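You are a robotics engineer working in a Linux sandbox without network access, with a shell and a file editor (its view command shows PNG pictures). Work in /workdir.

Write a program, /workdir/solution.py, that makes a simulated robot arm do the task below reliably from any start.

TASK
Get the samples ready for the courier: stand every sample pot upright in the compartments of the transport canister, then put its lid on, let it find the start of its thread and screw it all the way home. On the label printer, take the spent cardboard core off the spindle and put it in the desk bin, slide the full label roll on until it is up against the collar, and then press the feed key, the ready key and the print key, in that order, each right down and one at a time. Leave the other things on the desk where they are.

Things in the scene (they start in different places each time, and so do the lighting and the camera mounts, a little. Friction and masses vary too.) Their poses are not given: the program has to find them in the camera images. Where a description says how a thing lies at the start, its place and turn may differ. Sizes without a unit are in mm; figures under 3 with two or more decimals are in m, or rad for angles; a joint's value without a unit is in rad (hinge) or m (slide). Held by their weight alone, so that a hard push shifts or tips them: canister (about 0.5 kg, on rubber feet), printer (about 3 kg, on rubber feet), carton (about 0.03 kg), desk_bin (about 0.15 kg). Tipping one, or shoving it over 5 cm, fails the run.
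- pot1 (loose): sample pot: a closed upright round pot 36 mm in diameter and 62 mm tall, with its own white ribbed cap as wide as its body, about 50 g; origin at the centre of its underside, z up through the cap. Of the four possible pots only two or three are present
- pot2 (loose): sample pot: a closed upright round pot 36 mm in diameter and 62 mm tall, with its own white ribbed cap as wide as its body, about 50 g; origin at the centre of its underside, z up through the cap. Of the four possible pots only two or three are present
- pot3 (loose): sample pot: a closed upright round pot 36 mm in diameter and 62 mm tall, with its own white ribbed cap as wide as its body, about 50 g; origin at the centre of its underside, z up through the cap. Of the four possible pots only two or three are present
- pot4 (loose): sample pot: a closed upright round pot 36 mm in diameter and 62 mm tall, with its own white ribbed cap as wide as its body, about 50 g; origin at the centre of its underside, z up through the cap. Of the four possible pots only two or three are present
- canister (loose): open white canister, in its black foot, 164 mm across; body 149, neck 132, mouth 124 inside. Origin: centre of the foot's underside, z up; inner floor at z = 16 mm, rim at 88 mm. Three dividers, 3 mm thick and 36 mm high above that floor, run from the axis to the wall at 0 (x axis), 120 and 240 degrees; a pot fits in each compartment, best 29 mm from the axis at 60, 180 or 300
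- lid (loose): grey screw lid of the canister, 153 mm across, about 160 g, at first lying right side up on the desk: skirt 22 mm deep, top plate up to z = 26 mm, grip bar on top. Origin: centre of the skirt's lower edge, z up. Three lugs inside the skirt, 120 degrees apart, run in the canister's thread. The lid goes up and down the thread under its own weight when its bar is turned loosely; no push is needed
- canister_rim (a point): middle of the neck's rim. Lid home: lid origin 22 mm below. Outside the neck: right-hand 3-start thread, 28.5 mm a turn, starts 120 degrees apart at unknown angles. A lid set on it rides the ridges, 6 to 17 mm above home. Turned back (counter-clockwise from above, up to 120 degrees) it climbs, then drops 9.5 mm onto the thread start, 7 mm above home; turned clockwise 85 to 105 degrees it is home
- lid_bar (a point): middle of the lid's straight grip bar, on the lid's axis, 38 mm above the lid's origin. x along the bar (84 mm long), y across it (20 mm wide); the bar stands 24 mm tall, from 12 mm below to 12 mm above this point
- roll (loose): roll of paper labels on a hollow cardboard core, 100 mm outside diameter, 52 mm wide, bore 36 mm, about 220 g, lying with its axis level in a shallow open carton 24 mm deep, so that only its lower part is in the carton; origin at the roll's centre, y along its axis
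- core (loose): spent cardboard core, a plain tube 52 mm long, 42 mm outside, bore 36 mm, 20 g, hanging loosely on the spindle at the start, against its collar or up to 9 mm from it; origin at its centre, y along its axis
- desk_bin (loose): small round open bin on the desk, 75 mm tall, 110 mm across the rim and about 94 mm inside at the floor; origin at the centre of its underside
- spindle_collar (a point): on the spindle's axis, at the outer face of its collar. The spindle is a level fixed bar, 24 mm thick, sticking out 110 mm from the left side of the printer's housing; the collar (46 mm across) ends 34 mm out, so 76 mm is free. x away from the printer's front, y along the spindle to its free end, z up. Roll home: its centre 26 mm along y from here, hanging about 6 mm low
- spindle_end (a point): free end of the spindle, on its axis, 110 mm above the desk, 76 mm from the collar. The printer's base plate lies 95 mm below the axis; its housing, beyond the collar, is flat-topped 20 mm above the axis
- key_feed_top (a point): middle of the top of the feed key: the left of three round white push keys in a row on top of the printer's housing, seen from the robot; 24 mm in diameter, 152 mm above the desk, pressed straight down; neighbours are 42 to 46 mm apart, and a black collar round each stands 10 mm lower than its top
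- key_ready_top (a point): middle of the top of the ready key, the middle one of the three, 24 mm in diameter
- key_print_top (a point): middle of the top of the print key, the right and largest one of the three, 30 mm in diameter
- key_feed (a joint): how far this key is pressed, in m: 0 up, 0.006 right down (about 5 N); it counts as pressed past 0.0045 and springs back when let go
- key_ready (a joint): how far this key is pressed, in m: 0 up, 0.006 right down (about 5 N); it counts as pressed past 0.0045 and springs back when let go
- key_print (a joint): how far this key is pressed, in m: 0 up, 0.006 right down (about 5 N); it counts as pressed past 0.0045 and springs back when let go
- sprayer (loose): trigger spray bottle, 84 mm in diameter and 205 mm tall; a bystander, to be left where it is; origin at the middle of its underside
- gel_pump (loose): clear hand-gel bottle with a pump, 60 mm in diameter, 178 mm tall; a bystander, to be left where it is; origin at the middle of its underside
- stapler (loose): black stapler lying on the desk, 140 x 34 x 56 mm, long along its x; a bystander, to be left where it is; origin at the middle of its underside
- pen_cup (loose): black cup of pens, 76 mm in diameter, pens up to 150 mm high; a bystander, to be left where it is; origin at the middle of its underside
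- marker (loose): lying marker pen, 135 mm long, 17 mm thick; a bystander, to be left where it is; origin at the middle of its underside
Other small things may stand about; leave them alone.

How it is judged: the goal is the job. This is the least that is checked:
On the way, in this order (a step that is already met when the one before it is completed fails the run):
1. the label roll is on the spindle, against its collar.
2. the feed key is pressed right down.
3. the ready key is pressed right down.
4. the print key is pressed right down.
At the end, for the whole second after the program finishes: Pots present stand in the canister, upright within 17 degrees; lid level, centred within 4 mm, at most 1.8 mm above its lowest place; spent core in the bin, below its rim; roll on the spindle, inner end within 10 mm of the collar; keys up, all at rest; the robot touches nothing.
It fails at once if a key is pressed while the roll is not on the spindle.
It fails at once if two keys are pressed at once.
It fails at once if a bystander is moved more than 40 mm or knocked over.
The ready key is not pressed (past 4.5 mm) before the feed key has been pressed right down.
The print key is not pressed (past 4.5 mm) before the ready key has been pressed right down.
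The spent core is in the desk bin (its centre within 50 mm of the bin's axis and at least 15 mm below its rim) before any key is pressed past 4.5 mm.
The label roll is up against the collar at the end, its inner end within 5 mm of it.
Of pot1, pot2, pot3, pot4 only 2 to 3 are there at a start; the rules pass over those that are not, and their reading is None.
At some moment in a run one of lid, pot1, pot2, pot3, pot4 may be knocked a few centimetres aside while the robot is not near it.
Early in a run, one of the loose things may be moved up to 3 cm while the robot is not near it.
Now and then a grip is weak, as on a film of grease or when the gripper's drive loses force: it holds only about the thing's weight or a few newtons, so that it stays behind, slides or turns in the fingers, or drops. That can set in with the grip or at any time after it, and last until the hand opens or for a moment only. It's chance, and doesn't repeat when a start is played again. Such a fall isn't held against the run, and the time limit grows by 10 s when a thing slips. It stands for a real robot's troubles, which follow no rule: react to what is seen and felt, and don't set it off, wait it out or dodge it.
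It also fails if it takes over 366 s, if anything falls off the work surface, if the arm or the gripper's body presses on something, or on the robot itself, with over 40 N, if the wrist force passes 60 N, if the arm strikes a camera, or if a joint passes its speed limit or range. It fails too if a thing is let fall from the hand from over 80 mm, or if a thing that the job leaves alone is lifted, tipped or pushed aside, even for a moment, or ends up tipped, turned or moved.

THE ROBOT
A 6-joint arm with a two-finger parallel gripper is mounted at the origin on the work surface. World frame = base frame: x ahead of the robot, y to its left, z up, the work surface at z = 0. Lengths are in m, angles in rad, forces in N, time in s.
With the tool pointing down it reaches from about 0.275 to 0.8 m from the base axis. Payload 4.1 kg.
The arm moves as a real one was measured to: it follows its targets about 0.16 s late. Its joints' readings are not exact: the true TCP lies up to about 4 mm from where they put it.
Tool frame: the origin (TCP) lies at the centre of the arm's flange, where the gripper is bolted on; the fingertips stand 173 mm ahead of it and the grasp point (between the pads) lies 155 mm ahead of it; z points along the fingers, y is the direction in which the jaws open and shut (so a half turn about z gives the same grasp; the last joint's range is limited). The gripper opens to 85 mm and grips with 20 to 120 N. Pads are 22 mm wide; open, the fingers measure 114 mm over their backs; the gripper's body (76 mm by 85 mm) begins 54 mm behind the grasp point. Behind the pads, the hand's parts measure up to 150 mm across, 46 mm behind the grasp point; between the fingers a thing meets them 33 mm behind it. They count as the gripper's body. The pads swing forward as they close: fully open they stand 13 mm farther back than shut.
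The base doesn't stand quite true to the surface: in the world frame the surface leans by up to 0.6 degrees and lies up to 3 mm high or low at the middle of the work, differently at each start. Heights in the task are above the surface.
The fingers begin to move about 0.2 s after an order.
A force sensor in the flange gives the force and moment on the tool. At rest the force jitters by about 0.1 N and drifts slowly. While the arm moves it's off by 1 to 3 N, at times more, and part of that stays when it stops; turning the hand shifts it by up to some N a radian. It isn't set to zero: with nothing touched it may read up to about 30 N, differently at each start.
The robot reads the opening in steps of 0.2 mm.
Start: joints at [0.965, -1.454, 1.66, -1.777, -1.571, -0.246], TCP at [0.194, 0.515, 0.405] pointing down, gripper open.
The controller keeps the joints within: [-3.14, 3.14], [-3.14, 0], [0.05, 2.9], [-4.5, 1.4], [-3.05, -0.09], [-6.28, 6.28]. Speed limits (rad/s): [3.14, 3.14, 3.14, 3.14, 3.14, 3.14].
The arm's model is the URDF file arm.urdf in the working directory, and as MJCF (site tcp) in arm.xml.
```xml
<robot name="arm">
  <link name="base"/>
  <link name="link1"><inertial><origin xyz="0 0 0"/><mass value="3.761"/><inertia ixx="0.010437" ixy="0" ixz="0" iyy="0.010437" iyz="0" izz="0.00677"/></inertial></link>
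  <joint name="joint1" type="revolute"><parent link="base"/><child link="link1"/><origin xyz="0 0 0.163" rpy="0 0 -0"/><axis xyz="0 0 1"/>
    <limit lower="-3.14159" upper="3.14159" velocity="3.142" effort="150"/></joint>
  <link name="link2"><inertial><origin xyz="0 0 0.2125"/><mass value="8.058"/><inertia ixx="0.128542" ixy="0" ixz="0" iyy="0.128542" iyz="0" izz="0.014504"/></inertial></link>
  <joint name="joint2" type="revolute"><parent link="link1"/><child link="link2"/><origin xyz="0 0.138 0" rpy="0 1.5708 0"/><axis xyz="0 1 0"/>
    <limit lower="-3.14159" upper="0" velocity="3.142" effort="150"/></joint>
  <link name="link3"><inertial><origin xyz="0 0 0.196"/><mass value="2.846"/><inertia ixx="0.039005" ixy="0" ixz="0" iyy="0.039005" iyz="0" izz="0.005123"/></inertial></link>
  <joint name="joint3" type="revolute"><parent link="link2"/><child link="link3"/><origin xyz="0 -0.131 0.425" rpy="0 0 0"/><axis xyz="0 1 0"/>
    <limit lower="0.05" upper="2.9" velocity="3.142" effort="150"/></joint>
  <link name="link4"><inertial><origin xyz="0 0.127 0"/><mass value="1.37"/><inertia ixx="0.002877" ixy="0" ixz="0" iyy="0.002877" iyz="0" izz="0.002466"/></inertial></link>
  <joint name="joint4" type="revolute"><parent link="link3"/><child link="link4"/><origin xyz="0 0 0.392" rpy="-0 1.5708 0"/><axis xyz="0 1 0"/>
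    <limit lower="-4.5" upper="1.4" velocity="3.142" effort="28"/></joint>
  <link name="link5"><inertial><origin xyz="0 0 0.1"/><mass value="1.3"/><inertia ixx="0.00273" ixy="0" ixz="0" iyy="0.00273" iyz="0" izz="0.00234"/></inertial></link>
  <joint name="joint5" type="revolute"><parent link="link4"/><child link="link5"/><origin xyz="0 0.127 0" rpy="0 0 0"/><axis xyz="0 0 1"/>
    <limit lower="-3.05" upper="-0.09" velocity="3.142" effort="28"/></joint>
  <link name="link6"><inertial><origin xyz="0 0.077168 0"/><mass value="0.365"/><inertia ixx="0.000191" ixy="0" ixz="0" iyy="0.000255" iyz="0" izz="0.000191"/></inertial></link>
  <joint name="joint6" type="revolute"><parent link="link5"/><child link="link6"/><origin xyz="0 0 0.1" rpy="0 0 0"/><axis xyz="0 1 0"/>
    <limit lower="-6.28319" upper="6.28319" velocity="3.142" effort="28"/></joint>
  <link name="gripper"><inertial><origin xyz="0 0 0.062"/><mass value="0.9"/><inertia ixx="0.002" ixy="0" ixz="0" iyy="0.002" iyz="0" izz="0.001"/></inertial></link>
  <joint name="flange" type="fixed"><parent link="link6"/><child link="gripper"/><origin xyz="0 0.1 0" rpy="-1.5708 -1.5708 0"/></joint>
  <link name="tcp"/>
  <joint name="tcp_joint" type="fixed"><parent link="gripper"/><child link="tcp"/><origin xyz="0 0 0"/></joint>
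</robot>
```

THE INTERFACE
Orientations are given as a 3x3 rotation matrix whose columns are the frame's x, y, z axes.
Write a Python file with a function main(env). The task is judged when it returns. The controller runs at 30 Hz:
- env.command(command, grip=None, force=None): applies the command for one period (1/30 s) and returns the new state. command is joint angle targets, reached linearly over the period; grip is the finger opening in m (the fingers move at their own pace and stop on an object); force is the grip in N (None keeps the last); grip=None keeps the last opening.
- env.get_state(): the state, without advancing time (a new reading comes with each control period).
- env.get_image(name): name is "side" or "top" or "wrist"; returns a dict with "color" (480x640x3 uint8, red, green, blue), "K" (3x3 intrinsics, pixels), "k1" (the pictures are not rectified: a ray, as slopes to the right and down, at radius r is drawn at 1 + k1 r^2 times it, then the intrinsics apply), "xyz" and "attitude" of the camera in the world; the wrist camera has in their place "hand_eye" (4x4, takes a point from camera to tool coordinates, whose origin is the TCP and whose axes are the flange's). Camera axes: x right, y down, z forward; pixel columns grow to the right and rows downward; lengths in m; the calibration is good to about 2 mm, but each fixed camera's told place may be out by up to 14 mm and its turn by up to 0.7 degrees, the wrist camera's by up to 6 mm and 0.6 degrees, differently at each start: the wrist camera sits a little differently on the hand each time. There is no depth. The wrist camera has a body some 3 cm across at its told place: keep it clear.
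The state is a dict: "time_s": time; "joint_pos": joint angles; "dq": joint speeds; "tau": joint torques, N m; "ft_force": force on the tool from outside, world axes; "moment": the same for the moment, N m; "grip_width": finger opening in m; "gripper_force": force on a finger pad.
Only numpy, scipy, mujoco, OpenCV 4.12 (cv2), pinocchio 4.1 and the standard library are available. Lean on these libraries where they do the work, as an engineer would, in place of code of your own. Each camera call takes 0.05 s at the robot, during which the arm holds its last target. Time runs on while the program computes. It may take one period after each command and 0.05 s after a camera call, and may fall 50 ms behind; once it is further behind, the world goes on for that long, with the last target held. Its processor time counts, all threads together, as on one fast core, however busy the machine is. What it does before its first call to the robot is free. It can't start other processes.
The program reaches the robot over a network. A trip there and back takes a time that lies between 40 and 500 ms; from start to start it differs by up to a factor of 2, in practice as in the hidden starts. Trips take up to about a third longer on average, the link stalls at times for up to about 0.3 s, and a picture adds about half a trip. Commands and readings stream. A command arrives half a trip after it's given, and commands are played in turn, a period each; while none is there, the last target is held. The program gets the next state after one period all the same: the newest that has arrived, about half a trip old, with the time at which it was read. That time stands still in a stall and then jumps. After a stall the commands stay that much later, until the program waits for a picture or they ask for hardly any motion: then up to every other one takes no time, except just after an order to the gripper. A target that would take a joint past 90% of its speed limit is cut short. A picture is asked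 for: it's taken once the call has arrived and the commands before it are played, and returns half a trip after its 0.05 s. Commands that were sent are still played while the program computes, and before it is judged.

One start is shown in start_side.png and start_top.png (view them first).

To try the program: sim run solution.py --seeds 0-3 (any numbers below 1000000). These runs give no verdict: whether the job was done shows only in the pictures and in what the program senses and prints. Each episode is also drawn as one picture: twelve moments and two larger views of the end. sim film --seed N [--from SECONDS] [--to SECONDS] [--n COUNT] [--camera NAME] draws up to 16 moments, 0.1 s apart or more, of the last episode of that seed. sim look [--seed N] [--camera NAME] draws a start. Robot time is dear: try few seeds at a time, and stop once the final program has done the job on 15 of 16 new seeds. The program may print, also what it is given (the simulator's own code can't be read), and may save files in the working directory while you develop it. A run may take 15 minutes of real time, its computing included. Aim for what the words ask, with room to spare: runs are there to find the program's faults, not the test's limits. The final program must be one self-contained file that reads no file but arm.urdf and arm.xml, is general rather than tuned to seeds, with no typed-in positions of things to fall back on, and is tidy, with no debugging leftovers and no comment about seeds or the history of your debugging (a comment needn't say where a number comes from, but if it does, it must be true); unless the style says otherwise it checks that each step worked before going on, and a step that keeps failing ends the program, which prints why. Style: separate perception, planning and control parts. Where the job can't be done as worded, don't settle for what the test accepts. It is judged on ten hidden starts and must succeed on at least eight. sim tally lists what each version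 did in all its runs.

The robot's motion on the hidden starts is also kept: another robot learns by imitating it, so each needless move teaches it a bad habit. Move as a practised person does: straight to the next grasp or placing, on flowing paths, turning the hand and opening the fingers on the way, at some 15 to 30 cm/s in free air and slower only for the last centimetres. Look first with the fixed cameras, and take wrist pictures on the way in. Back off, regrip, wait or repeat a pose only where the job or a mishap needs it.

```bash
cd /workdir; ls -la; cat arm.xml; sim --help; nproc; free -g
```

View /workdir/start_side.png

View /workdir/start_top.png

```text
total 868
drwxr-xr-x  3 agent agent   4096 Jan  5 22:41 .
drwxr-xr-x 23 root  root    4096 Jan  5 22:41 ..
-rw-r--r--  1 agent agent   2848 Jan  1  1970 arm.urdf
-rw-r--r--  1 agent agent   1903 Jan  1  1970 arm.xml
drwxr-xr-x  2 agent agent   4096 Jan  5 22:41 pics
-rw-r--r--  1 agent agent 450284 Jan  1  1970 start_side.png
-rw-r--r--  1 agent agent 414695 Jan  1  1970 start_top.png
<mujoco model="arm">
  <compiler angle="radian" eulerseq="XYZ"/>
  <worldbody>
    <body name="link1" pos="0 0 0.163" euler="0 0 -0">
      <joint name="joint1" axis="0 0 1" range="-3.14159 3.14159" armature="2.92"/>
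      <inertial pos="0 0 0" mass="3.761" fullinertia="0.010437 0.010437 0.00677 0 0 0"/>
      <body name="link2" pos="0 0.138 0" euler="0 1.5708 0">
        <joint name="joint2" axis="0 1 0" range="-3.14159 0" armature="2.92"/>
        <inertial pos="0 0 0.2125" mass="8.058" fullinertia="0.128542 0.128542 0.014504 0 0 0"/>
        <body name="link3" pos="0 -0.131 0.425" euler="0 0 0">
          <joint name="joint3" axis="0 1 0" range="0.05 2.9" armature="2.59"/>
          <inertial pos="0 0 0.196" mass="2.846" fullinertia="0.039005 0.039005 0.005123 0 0 0"/>
          <body name="link4" pos="0 0 0.392" euler="-0 1.5708 0">
            <joint name="joint4" axis="0 1 0" range="-4.5 1.4" armature="0.302"/>
            <inertial pos="0 0.127 0" mass="1.37" fullinertia="0.002877 0.002877 0.002466 0 0 0"/>
            <body name="link5" pos="0 0.127 0" euler="0 0 0">
              <joint name="joint5" axis="0 0 1" range="-3.05 -0.09" armature="0.297"/>
              <inertial pos="0 0 0.1" mass="1.3" fullinertia="0.00273 0.00273 0.00234 0 0 0"/>
              <body name="link6" pos="0 0 0.1" euler="0 0 0">
                <joint name="joint6" axis="0 1 0" range="-6.28319 6.28319" armature="0.292"/>
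                <inertial pos="0 0.077168 0" mass="0.365" fullinertia="0.000191 0.000255 0.000191 0 0 0"/>
                <body name="gripper" pos="0 0.1 0" euler="-1.5708 -1.5708 0">
                  <inertial pos="0 0 0.062" mass="0.9" diaginertia="0.002 0.002 0.001"/>
                  <site name="tcp" pos="0 0 0"/>
                </body>
              </body>
            </body>
          </body>
        </body>
      </body>
    </body>
  </worldbody>
</mujoco>usage: sim [-h] {run,look,film,tally} ...

positional arguments:
  {run,look,film,tally}

options:
  -h, --help            show this help message and exit
4
               total        used        free      shared  buff/cache   available
Mem:               7           0           7           0           0           7
Swap:              0           0           0
```

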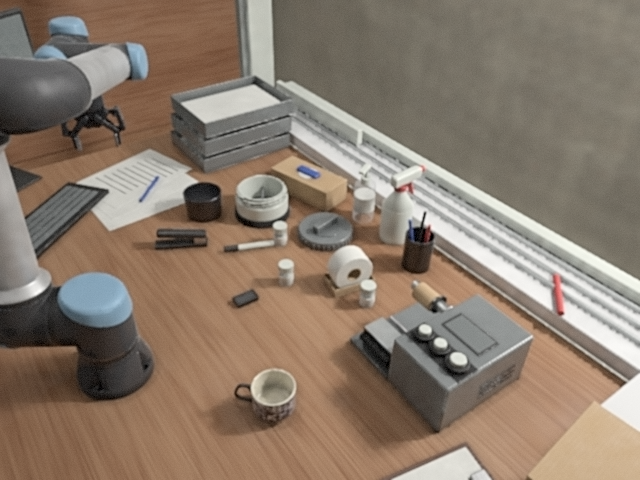

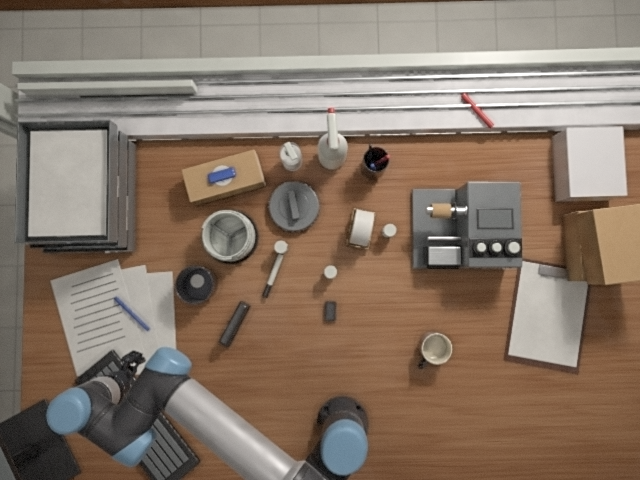

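```bash
cd /workdir; for c in run look film tally; do sim $c --help; done; ls pics; sim tally; which python python3; python3 -c "import cv2,mujoco,scipy,pinocchio;print(mujoco.__version__,scipy.__version__)"; python3 -c "import matplotlib"
```

```text
usage: sim run [-h] [--seeds SEEDS] [--film] program

positional arguments:
  program

options:
  -h, --help     show this help message and exit
  --seeds SEEDS
  --film
usage: sim look [-h] [--seed SEED] [--camera CAMERA]

options:
  -h, --help       show this help message and exit
  --seed SEED
  --camera CAMERA
usage: sim film [-h] [--seed SEED] [--from START] [--to STOP] [--n N]
                [--camera CAMERA]

options:
  -h, --help       show this help message and exit
  --seed SEED
  --from START
  --to STOP
  --n N
  --camera CAMERA
usage: sim tally [-h] [program]

positional arguments:
  program

options:
  -h, --help  show this help message and exit
no runs yet
/bin/python
/bin/python3
3.10.0 1.16.1
Traceback (most recent call last):
  File "<string>", line 1, in <module>
    import matplotlib
ModuleNotFoundError: No module named 'matplotlib'
```

```bash
cd /workdir; time sim look --seed 1; sim look --seed 2 --camera top;sim look --seed 2 --camera wrist; ls -la pics
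```

```text
picture: /workdir/pics/look_1.png
picture: /workdir/pics/look_2.png
picture: /workdir/pics/look_3.png
total 1268
drwxr-xr-x 2 agent agent   4096 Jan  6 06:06 .
drwxr-xr-x 3 agent agent   4096 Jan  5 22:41 ..
-rw-r--r-- 1 agent agent 444273 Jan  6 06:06 look_1.png
-rw-r--r-- 1 agent agent 409427 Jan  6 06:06 look_2.png
-rw-r--r-- 1 agent agent 432619 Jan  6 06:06 look_3.png

real	0m5.665s
user	0m0.055s
sys	0m0.004s
```

```bash
cd /workdir; mkdir -p data dev; cat > dev/cap.py <<'E'
import pickle, time, numpy as np, os
def main(env):
    d={}
    s=env.get_state(); print(s)
    for n in ('top','side','wrist'):
        d[n]=env.get_image(n); print(n, env.get_state()['time_s'], {k:np.round(v,4).tolist() for k,v in d[n].items() if k!='color'})
    d['state']=s
    ts=[]
    for i in range(10): ts.append(round(env.command(s['joint_pos'])['time_s'],3))
    print(ts, [a for a in dir(env) if not a.startswith('_')], os.getcwd())
    tag='%06d'%(int(abs(d['top']['xyz'][0])*1e8)%1000000)
    print('tag',tag)
    pickle.dump(d,open('data/cap_%s.pkl'%tag,'wb'))
E
time sim run dev/cap.py --seeds 0-7; ls data
```

View /workdir/pics/look_3.png

```text
seed 0: ran (2.82 s)
  peaks (forces smoothed over 0.04 s; joint_speed as a share of its limit): {'wrist_N': 0.03, 'joint_speed': 0.0}
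  printed:
    {'time_s': 0.0, 'joint_pos': array([ 0.964896, -1.4535  ,  1.660008, -1.777296, -1.5708  , -0.24612 ]), 'dq': array([ 2.84997055e-04, -4.39351229e-04, -1.22669699e-03, -2.46145940e-04,
           -1.07670189e-03,  4.50494970e-05]), 'tau': array([-1.40015104e-02, -2.80162483e+01, -2.26249743e+01, -2.51636120e+00,
           -1.35347062e-02,  5.80933247e-03]), 'ft_force': array([  9.78860158,  18.52922881, -31.01831109]), 'moment': array([ 0.46303205, -0.5773015 , -0.19804946]), 'gripper_force': 0.0, 'grip_width': 0.085428}
    top 0.2583 {'K': [[474.4192, 0.0, 323.2011], [0.0, 474.4192, 240.6513], [0.0, 0.0, 1.0]], 'k1': 0.0131, 'xyz': [0.4431, 0.0084, 1.4228], 'attitude': [[-0.013, -0.9965, 0.0821], [-0.9999, 0.0134, 0.0035], [-0.0046, -0.082, -0.9966]]}
    side 0.6167 {'K': [[561.7037, 0.0, 318.2298], [0.0, 561.7037, 237.7745], [0.0, 0.0, 1.0]], 'k1': 0.0622, 'xyz': [-0.1174, -0.9013, 0.9197], 'attitude': [[0.8096, -0.3444, 0.4752], [-0.5869, -0.4713, 0.6584], [-0.0028, -0.812, -0.5837]]}
    wrist 0.975 {'K': [[378.9817, 0.0, 319.0414], [0.0, 378.9817, 238.7979], [0.0, 0.0, 1.0]], 'k1': -0.0783, 'hand_eye': [[0.0006, -0.9648, -0.2629, 0.0655], [1.0, 0.0002, 0.0015, 0.0239], [-0.0014, -0.2629, 0.9648, 0.0316], [0.0, 0.0, 0.0, 1.0]]}
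    [1.008, 1.042, 1.075, 1.108, 1.142, 1.175, 1.208, 1.242, 1.275, 1.308] ['MotionError', 'command', 'get_image', 'get_state'] /workdir
    tag 311691
seed 1: ran (3.04 s)
  peaks (forces smoothed over 0.04 s; joint_speed as a share of its limit): {'wrist_N': 0.02, 'joint_speed': 0.0}
  printed:
    {'time_s': 0.0, 'joint_pos': array([ 0.964896, -1.4535  ,  1.659996, -1.777308, -1.5708  , -0.246096]), 'dq': array([-0.00023466,  0.00010827, -0.00059992, -0.00017233,  0.00080706,
            0.00075152]), 'tau': array([-2.57233090e-01, -2.76612872e+01, -2.26740786e+01, -2.52995820e+00,
           -2.97159083e-03,  1.35199765e-02]), 'ft_force': array([  2.68071886, -17.86727307,  -8.00396324]), 'moment': array([-0.19322525,  0.07007578, -0.21117702]), 'gripper_force': 0.0, 'grip_width': 0.085428}
    top 0.3167 {'K': [[474.4192, 0.0, 323.2011], [0.0, 474.4192, 240.6513], [0.0, 0.0, 1.0]], 'k1': 0.0131, 'xyz': [0.4274, 0.0307, 1.4358], 'attitude': [[-0.0199, -0.9963, 0.083], [-0.9998, 0.0205, 0.006], [-0.0077, -0.0829, -0.9965]]}
    side 0.725 {'K': [[561.7037, 0.0, 318.2298], [0.0, 561.7037, 237.7745], [0.0, 0.0, 1.0]], 'k1': 0.0622, 'xyz': [-0.11, -0.8822, 0.9432], 'attitude': [[0.7944, -0.3842, 0.4706], [-0.6067, -0.4638, 0.6456], [-0.0297, -0.7983, -0.6015]]}
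    wrist 1.15 {'K': [[378.9817, 0.0, 319.0414], [0.0, 378.9817, 238.7979], [0.0, 0.0, 1.0]], 'k1': -0.0783, 'hand_eye': [[0.0006, -0.9648, -0.2629, 0.0655], [1.0, 0.0002, 0.0015, 0.0239], [-0.0014, -0.2629, 0.9648, 0.0316], [0.0, 0.0, 0.0, 1.0]]}
    [1.183, 1.225, 1.258, 1.283, 1.317, 1.358, 1.383, 1.417, 1.458, 1.483] ['MotionError', 'command', 'get_image', 'get_state'] /workdir
    tag 735909
seed 2: ran (3.63 s)
  peaks (forces smoothed over 0.04 s; joint_speed as a share of its limit): {'wrist_N': 0.02, 'joint_speed': 0.0}
  printed:
    {'time_s': 0.0, 'joint_pos': array([ 0.964908, -1.4535  ,  1.660008, -1.777296, -1.570812, -0.246084]), 'dq': array([-0.0002073 , -0.00030469,  0.00036437,  0.00072372,  0.00028918,
           -0.0009211 ]), 'tau': array([ 4.56378054e-02, -2.81344107e+01, -2.26116393e+01, -2.51286377e+00,
           -1.09891068e-02, -1.04909332e-02]), 'ft_force': array([ -0.73441164,  -6.6417902 , -26.67305166]), 'moment': array([ 0.22985688,  0.36318288, -0.09581733]), 'gripper_force': 0.0, 'grip_width': 0.085428}
    top 0.4167 {'K': [[474.4192, 0.0, 323.2011], [0.0, 474.4192, 240.6513], [0.0, 0.0, 1.0]], 'k1': 0.0131, 'xyz': [0.4314, 0.033, 1.4485], 'attitude': [[0.0133, -0.9956, 0.093], [-0.9998, -0.0145, -0.0126], [0.0138, -0.0928, -0.9956]]}
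    side 1.0167 {'K': [[561.7037, 0.0, 318.2298], [0.0, 561.7037, 237.7745], [0.0, 0.0, 1.0]], 'k1': 0.0622, 'xyz': [-0.121, -0.8805, 0.9526], 'attitude': [[0.7974, -0.3533, 0.4892], [-0.6034, -0.4783, 0.6381], [0.0085, -0.804, -0.5946]]}
    wrist 1.6167 {'K': [[378.9817, 0.0, 319.0414], [0.0, 378.9817, 238.7979], [0.0, 0.0, 1.0]], 'k1': -0.0783, 'hand_eye': [[0.0006, -0.9648, -0.2629, 0.0655], [1.0, 0.0002, 0.0015, 0.0239], [-0.0014, -0.2629, 0.9648, 0.0316], [0.0, 0.0, 0.0, 1.0]]}
    [1.65, 1.683, 1.717, 1.742, 1.783, 1.817, 1.85, 1.883, 1.917, 1.95] ['MotionError', 'command', 'get_image', 'get_state'] /workdir
    tag 136446
seed 3: ran (2.83 s)
  peaks (forces smoothed over 0.04 s; joint_speed as a share of its limit): {'wrist_N': 0.02, 'joint_speed': 0.0}
  printed:
    {'time_s': 0.0, 'joint_pos': array([ 0.964908, -1.4535  ,  1.659996, -1.777296, -1.570788, -0.246096]), 'dq': array([-5.16201509e-04,  2.18099851e-04, -4.94118299e-04,  1.44640658e-03,
           -1.06451253e-03, -1.92649801e-05]), 'tau': array([ 3.05920846e-01, -2.82055296e+01, -2.26065302e+01, -2.49446817e+00,
            1.06969850e-02, -2.05926770e-03]), 'ft_force': array([8.80756167, 0.11610731, 1.11847033]), 'moment': array([ 0.00410301, -0.11703185, -0.05656001]), 'gripper_force': 0.0, 'grip_width': 0.085428}
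    top 0.2583 {'K': [[474.4192, 0.0, 323.2011], [0.0, 474.4192, 240.6513], [0.0, 0.0, 1.0]], 'k1': 0.0131, 'xyz': [0.4317, 0.0226, 1.445], 'attitude': [[0.0237, -0.9972, 0.0708], [-0.9997, -0.0233, 0.0068], [-0.0051, -0.0709, -0.9975]]}
    side 0.6167 {'K': [[561.7037, 0.0, 318.2298], [0.0, 561.7037, 237.7745], [0.0, 0.0, 1.0]], 'k1': 0.0622, 'xyz': [-0.1474, -0.8673, 0.9148], 'attitude': [[0.7965, -0.3383, 0.5011], [-0.6042, -0.4764, 0.6388], [0.0226, -0.8116, -0.5838]]}
    wrist 0.9667 {'K': [[378.9817, 0.0, 319.0414], [0.0, 378.9817, 238.7979], [0.0, 0.0, 1.0]], 'k1': -0.0783, 'hand_eye': [[0.0006, -0.9648, -0.2629, 0.0655], [1.0, 0.0002, 0.0015, 0.0239], [-0.0014, -0.2629, 0.9648, 0.0316], [0.0, 0.0, 0.0, 1.0]]}
    [1.0, 1.042, 1.075, 1.108, 1.133, 1.175, 1.208, 1.242, 1.267, 1.308] ['MotionError', 'command', 'get_image', 'get_state'] /workdir
    tag 165141
seed 4: ran (2.97 s)
  peaks (forces smoothed over 0.04 s; joint_speed as a share of its limit): {'wrist_N': 0.03, 'joint_speed': 0.0}
  printed:
    {'time_s': 0.0, 'joint_pos': array([ 0.964908, -1.4535  ,  1.660008, -1.777296, -1.5708  , -0.246096]), 'dq': array([ 5.34074223e-05,  5.39739012e-04,  9.21744260e-05, -9.82613543e-04,
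            3.13836817e-05, -2.18294166e-04]), 'tau': array([-1.83140601e-01, -2.76993610e+01, -2.26842915e+01, -2.52611554e+00,
           -2.61443435e-02, -7.90609245e-03]), 'ft_force': array([-22.0918743 ,  -1.98555646,  -6.60323084]), 'moment': array([ 0.01514882,  0.68977703, -0.24759794]), 'gripper_force': 0.0, 'grip_width': 0.085428}
    top 0.2833 {'K': [[474.4192, 0.0, 323.2011], [0.0, 474.4192, 240.6513], [0.0, 0.0, 1.0]], 'k1': 0.0131, 'xyz': [0.4266, 0.0182, 1.4385], 'attitude': [[0.0067, -0.9961, 0.0878], [-0.9999, -0.0056, 0.0128], [-0.0122, -0.0879, -0.9961]]}
    side 0.6833 {'K': [[561.7037, 0.0, 318.2298], [0.0, 561.7037, 237.7745], [0.0, 0.0, 1.0]], 'k1': 0.0622, 'xyz': [-0.0969, -0.9109, 0.9606], 'attitude': [[0.8275, -0.3455, 0.4426], [-0.5614, -0.4963, 0.6622], [-0.0091, -0.7964, -0.6047]]}
    wrist 1.0917 {'K': [[378.9817, 0.0, 319.0414], [0.0, 378.9817, 238.7979], [0.0, 0.0, 1.0]], 'k1': -0.0783, 'hand_eye': [[0.0006, -0.9648, -0.2629, 0.0655], [1.0, 0.0002, 0.0015, 0.0239], [-0.0014, -0.2629, 0.9648, 0.0316], [0.0, 0.0, 0.0, 1.0]]}
    [1.125, 1.158, 1.192, 1.225, 1.258, 1.292, 1.325, 1.358, 1.392, 1.425] ['MotionError', 'command', 'get_image', 'get_state'] /workdir
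    tag 660824
seed 5: ran (3.18 s)
  peaks (forces smoothed over 0.04 s; joint_speed as a share of its limit): {'wrist_N': 0.03, 'joint_speed': 0.0}
  printed:
    {'time_s': 0.0, 'joint_pos': array([ 0.964908, -1.4535  ,  1.659996, -1.777308, -1.5708  , -0.246108]), 'dq': array([ 3.51475058e-04,  9.96142182e-04, -4.06434615e-04, -1.10163191e-03,
            8.25290725e-04, -5.57036262e-05]), 'tau': array([-2.32493075e-02, -2.81819034e+01, -2.26269743e+01, -2.49991232e+00,
           -3.18292492e-02,  6.82281672e-03]), 'ft_force': array([  4.12175799, -21.75102173,  -4.29577819]), 'moment': array([-1.29515232, -0.42426425,  0.89856249]), 'gripper_force': 0.0, 'grip_width': 0.085428}
    top 0.3333 {'K': [[474.4192, 0.0, 323.2011], [0.0, 474.4192, 240.6513], [0.0, 0.0, 1.0]], 'k1': 0.0131, 'xyz': [0.4298, 0.0269, 1.4241], 'attitude': [[-0.0216, -0.9966, 0.0796], [-0.9997, 0.021, -0.0081], [0.0064, -0.0798, -0.9968]]}
    side 0.7833 {'K': [[561.7037, 0.0, 318.2298], [0.0, 561.7037, 237.7745], [0.0, 0.0, 1.0]], 'k1': 0.0622, 'xyz': [-0.139, -0.8949, 0.9387], 'attitude': [[0.7932, -0.3681, 0.4851], [-0.6082, -0.4415, 0.6596], [-0.0287, -0.8183, -0.5741]]}
    wrist 1.2583 {'K': [[378.9817, 0.0, 319.0414], [0.0, 378.9817, 238.7979], [0.0, 0.0, 1.0]], 'k1': -0.0783, 'hand_eye': [[0.0006, -0.9648, -0.2629, 0.0655], [1.0, 0.0002, 0.0015, 0.0239], [-0.0014, -0.2629, 0.9648, 0.0316], [0.0, 0.0, 0.0, 1.0]]}
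    [1.292, 1.325, 1.358, 1.392, 1.425, 1.458, 1.492, 1.525, 1.55, 1.583] ['MotionError', 'command', 'get_image', 'get_state'] /workdir
    tag 983967
seed 6: ran (2.98 s)
  peaks (forces smoothed over 0.04 s; joint_speed as a share of its limit): {'wrist_N': 0.02, 'joint_speed': 0.0}
  printed:
    {'time_s': 0.0, 'joint_pos': array([ 0.964896, -1.4535  ,  1.659996, -1.777308, -1.570812, -0.246096]), 'dq': array([-4.54655445e-04,  5.32894113e-04,  1.46380676e-04, -8.08956711e-06,
           -5.08196809e-04,  2.01035439e-04]), 'tau': array([-2.35170499e-01, -2.77853310e+01, -2.26683500e+01, -2.50890126e+00,
           -4.15805918e-03,  6.43303869e-03]), 'ft_force': array([-9.55477461, 24.74805732,  2.73139051]), 'moment': array([0.6431662 , 0.22361398, 0.17755145]), 'gripper_force': 0.0, 'grip_width': 0.085428}
    top 0.2917 {'K': [[474.4192, 0.0, 323.2011], [0.0, 474.4192, 240.6513], [0.0, 0.0, 1.0]], 'k1': 0.0131, 'xyz': [0.4634, 0.0126, 1.4359], 'attitude': [[0.0159, -0.9978, 0.0646], [-0.9999, -0.0162, -0.0042], [0.0053, -0.0645, -0.9979]]}
    side 0.7 {'K': [[561.7037, 0.0, 318.2298], [0.0, 561.7037, 237.7745], [0.0, 0.0, 1.0]], 'k1': 0.0622, 'xyz': [-0.114, -0.8898, 0.9471], 'attitude': [[0.8192, -0.3194, 0.4763], [-0.573, -0.4893, 0.6575], [0.0231, -0.8115, -0.5839]]}
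    wrist 1.1 {'K': [[378.9817, 0.0, 319.0414], [0.0, 378.9817, 238.7979], [0.0, 0.0, 1.0]], 'k1': -0.0783, 'hand_eye': [[0.0006, -0.9648, -0.2629, 0.0655], [1.0, 0.0002, 0.0015, 0.0239], [-0.0014, -0.2629, 0.9648, 0.0316], [0.0, 0.0, 0.0, 1.0]]}
    [1.133, 1.167, 1.192, 1.233, 1.267, 1.3, 1.333, 1.367, 1.4, 1.433] ['MotionError', 'command', 'get_image', 'get_state'] /workdir
    tag 342975
seed 7: ran (3.28 s)
  peaks (forces smoothed over 0.04 s; joint_speed as a share of its limit): {'wrist_N': 0.02, 'joint_speed': 0.0}
  printed:
    {'time_s': 0.0, 'joint_pos': array([ 0.964896, -1.4535  ,  1.659996, -1.777308, -1.5708  , -0.246108]), 'dq': array([-3.32004976e-04, -1.24201954e-05, -4.54743708e-05, -3.78433558e-04,
            7.99455140e-04, -4.82677600e-04]), 'tau': array([ 1.32512778e-01, -2.82327749e+01, -2.26080935e+01, -2.47535158e+00,
           -1.93531849e-02, -2.01175157e-02]), 'ft_force': array([  5.21896662, -17.36400096,   1.88890433]), 'moment': array([-0.3705591 , -0.11343267,  0.01158161]), 'gripper_force': 0.0, 'grip_width': 0.085428}
    top 0.3417 {'K': [[474.4192, 0.0, 323.2011], [0.0, 474.4192, 240.6513], [0.0, 0.0, 1.0]], 'k1': 0.0131, 'xyz': [0.4036, 0.0047, 1.4217], 'attitude': [[0.0336, -0.9938, 0.1056], [-0.9992, -0.0313, 0.0228], [-0.0194, -0.1063, -0.9941]]}
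    side 0.8333 {'K': [[561.7037, 0.0, 318.2298], [0.0, 561.7037, 237.7745], [0.0, 0.0, 1.0]], 'k1': 0.0622, 'xyz': [-0.1424, -0.9037, 0.9381], 'attitude': [[0.8063, -0.364, 0.4662], [-0.5909, -0.4613, 0.6618], [-0.0258, -0.8091, -0.587]]}
    wrist 1.3333 {'K': [[378.9817, 0.0, 319.0414], [0.0, 378.9817, 238.7979], [0.0, 0.0, 1.0]], 'k1': -0.0783, 'hand_eye': [[0.0006, -0.9648, -0.2629, 0.0655], [1.0, 0.0002, 0.0015, 0.0239], [-0.0014, -0.2629, 0.9648, 0.0316], [0.0, 0.0, 0.0, 1.0]]}
    [1.367, 1.408, 1.442, 1.467, 1.5, 1.542, 1.567, 1.6, 1.633, 1.658] ['MotionError', 'command', 'get_image', 'get_state'] /workdir
    tag 359660
seed 0 drawn, picture: /workdir/pics/film_8_0.png
seed 1 drawn, picture: /workdir/pics/film_8_1.png
seed 2 drawn, picture: /workdir/pics/film_8_2.png
seed 3 drawn, picture: /workdir/pics/film_8_3.png
seed 4 drawn, picture: /workdir/pics/film_8_4.png
seed 5 drawn, picture: /workdir/pics/film_8_5.png
seed 6 drawn, picture: /workdir/pics/film_8_6.png
seed 7 drawn, picture: /workdir/pics/film_8_7.png
8 run
cap_136446.pkl
cap_165141.pkl
cap_311691.pkl
cap_342975.pkl
cap_359660.pkl
cap_660824.pkl
cap_735909.pkl
cap_983967.pkl

real	0m34.884s
user	0m0.058s
sys	0m0.019s
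```

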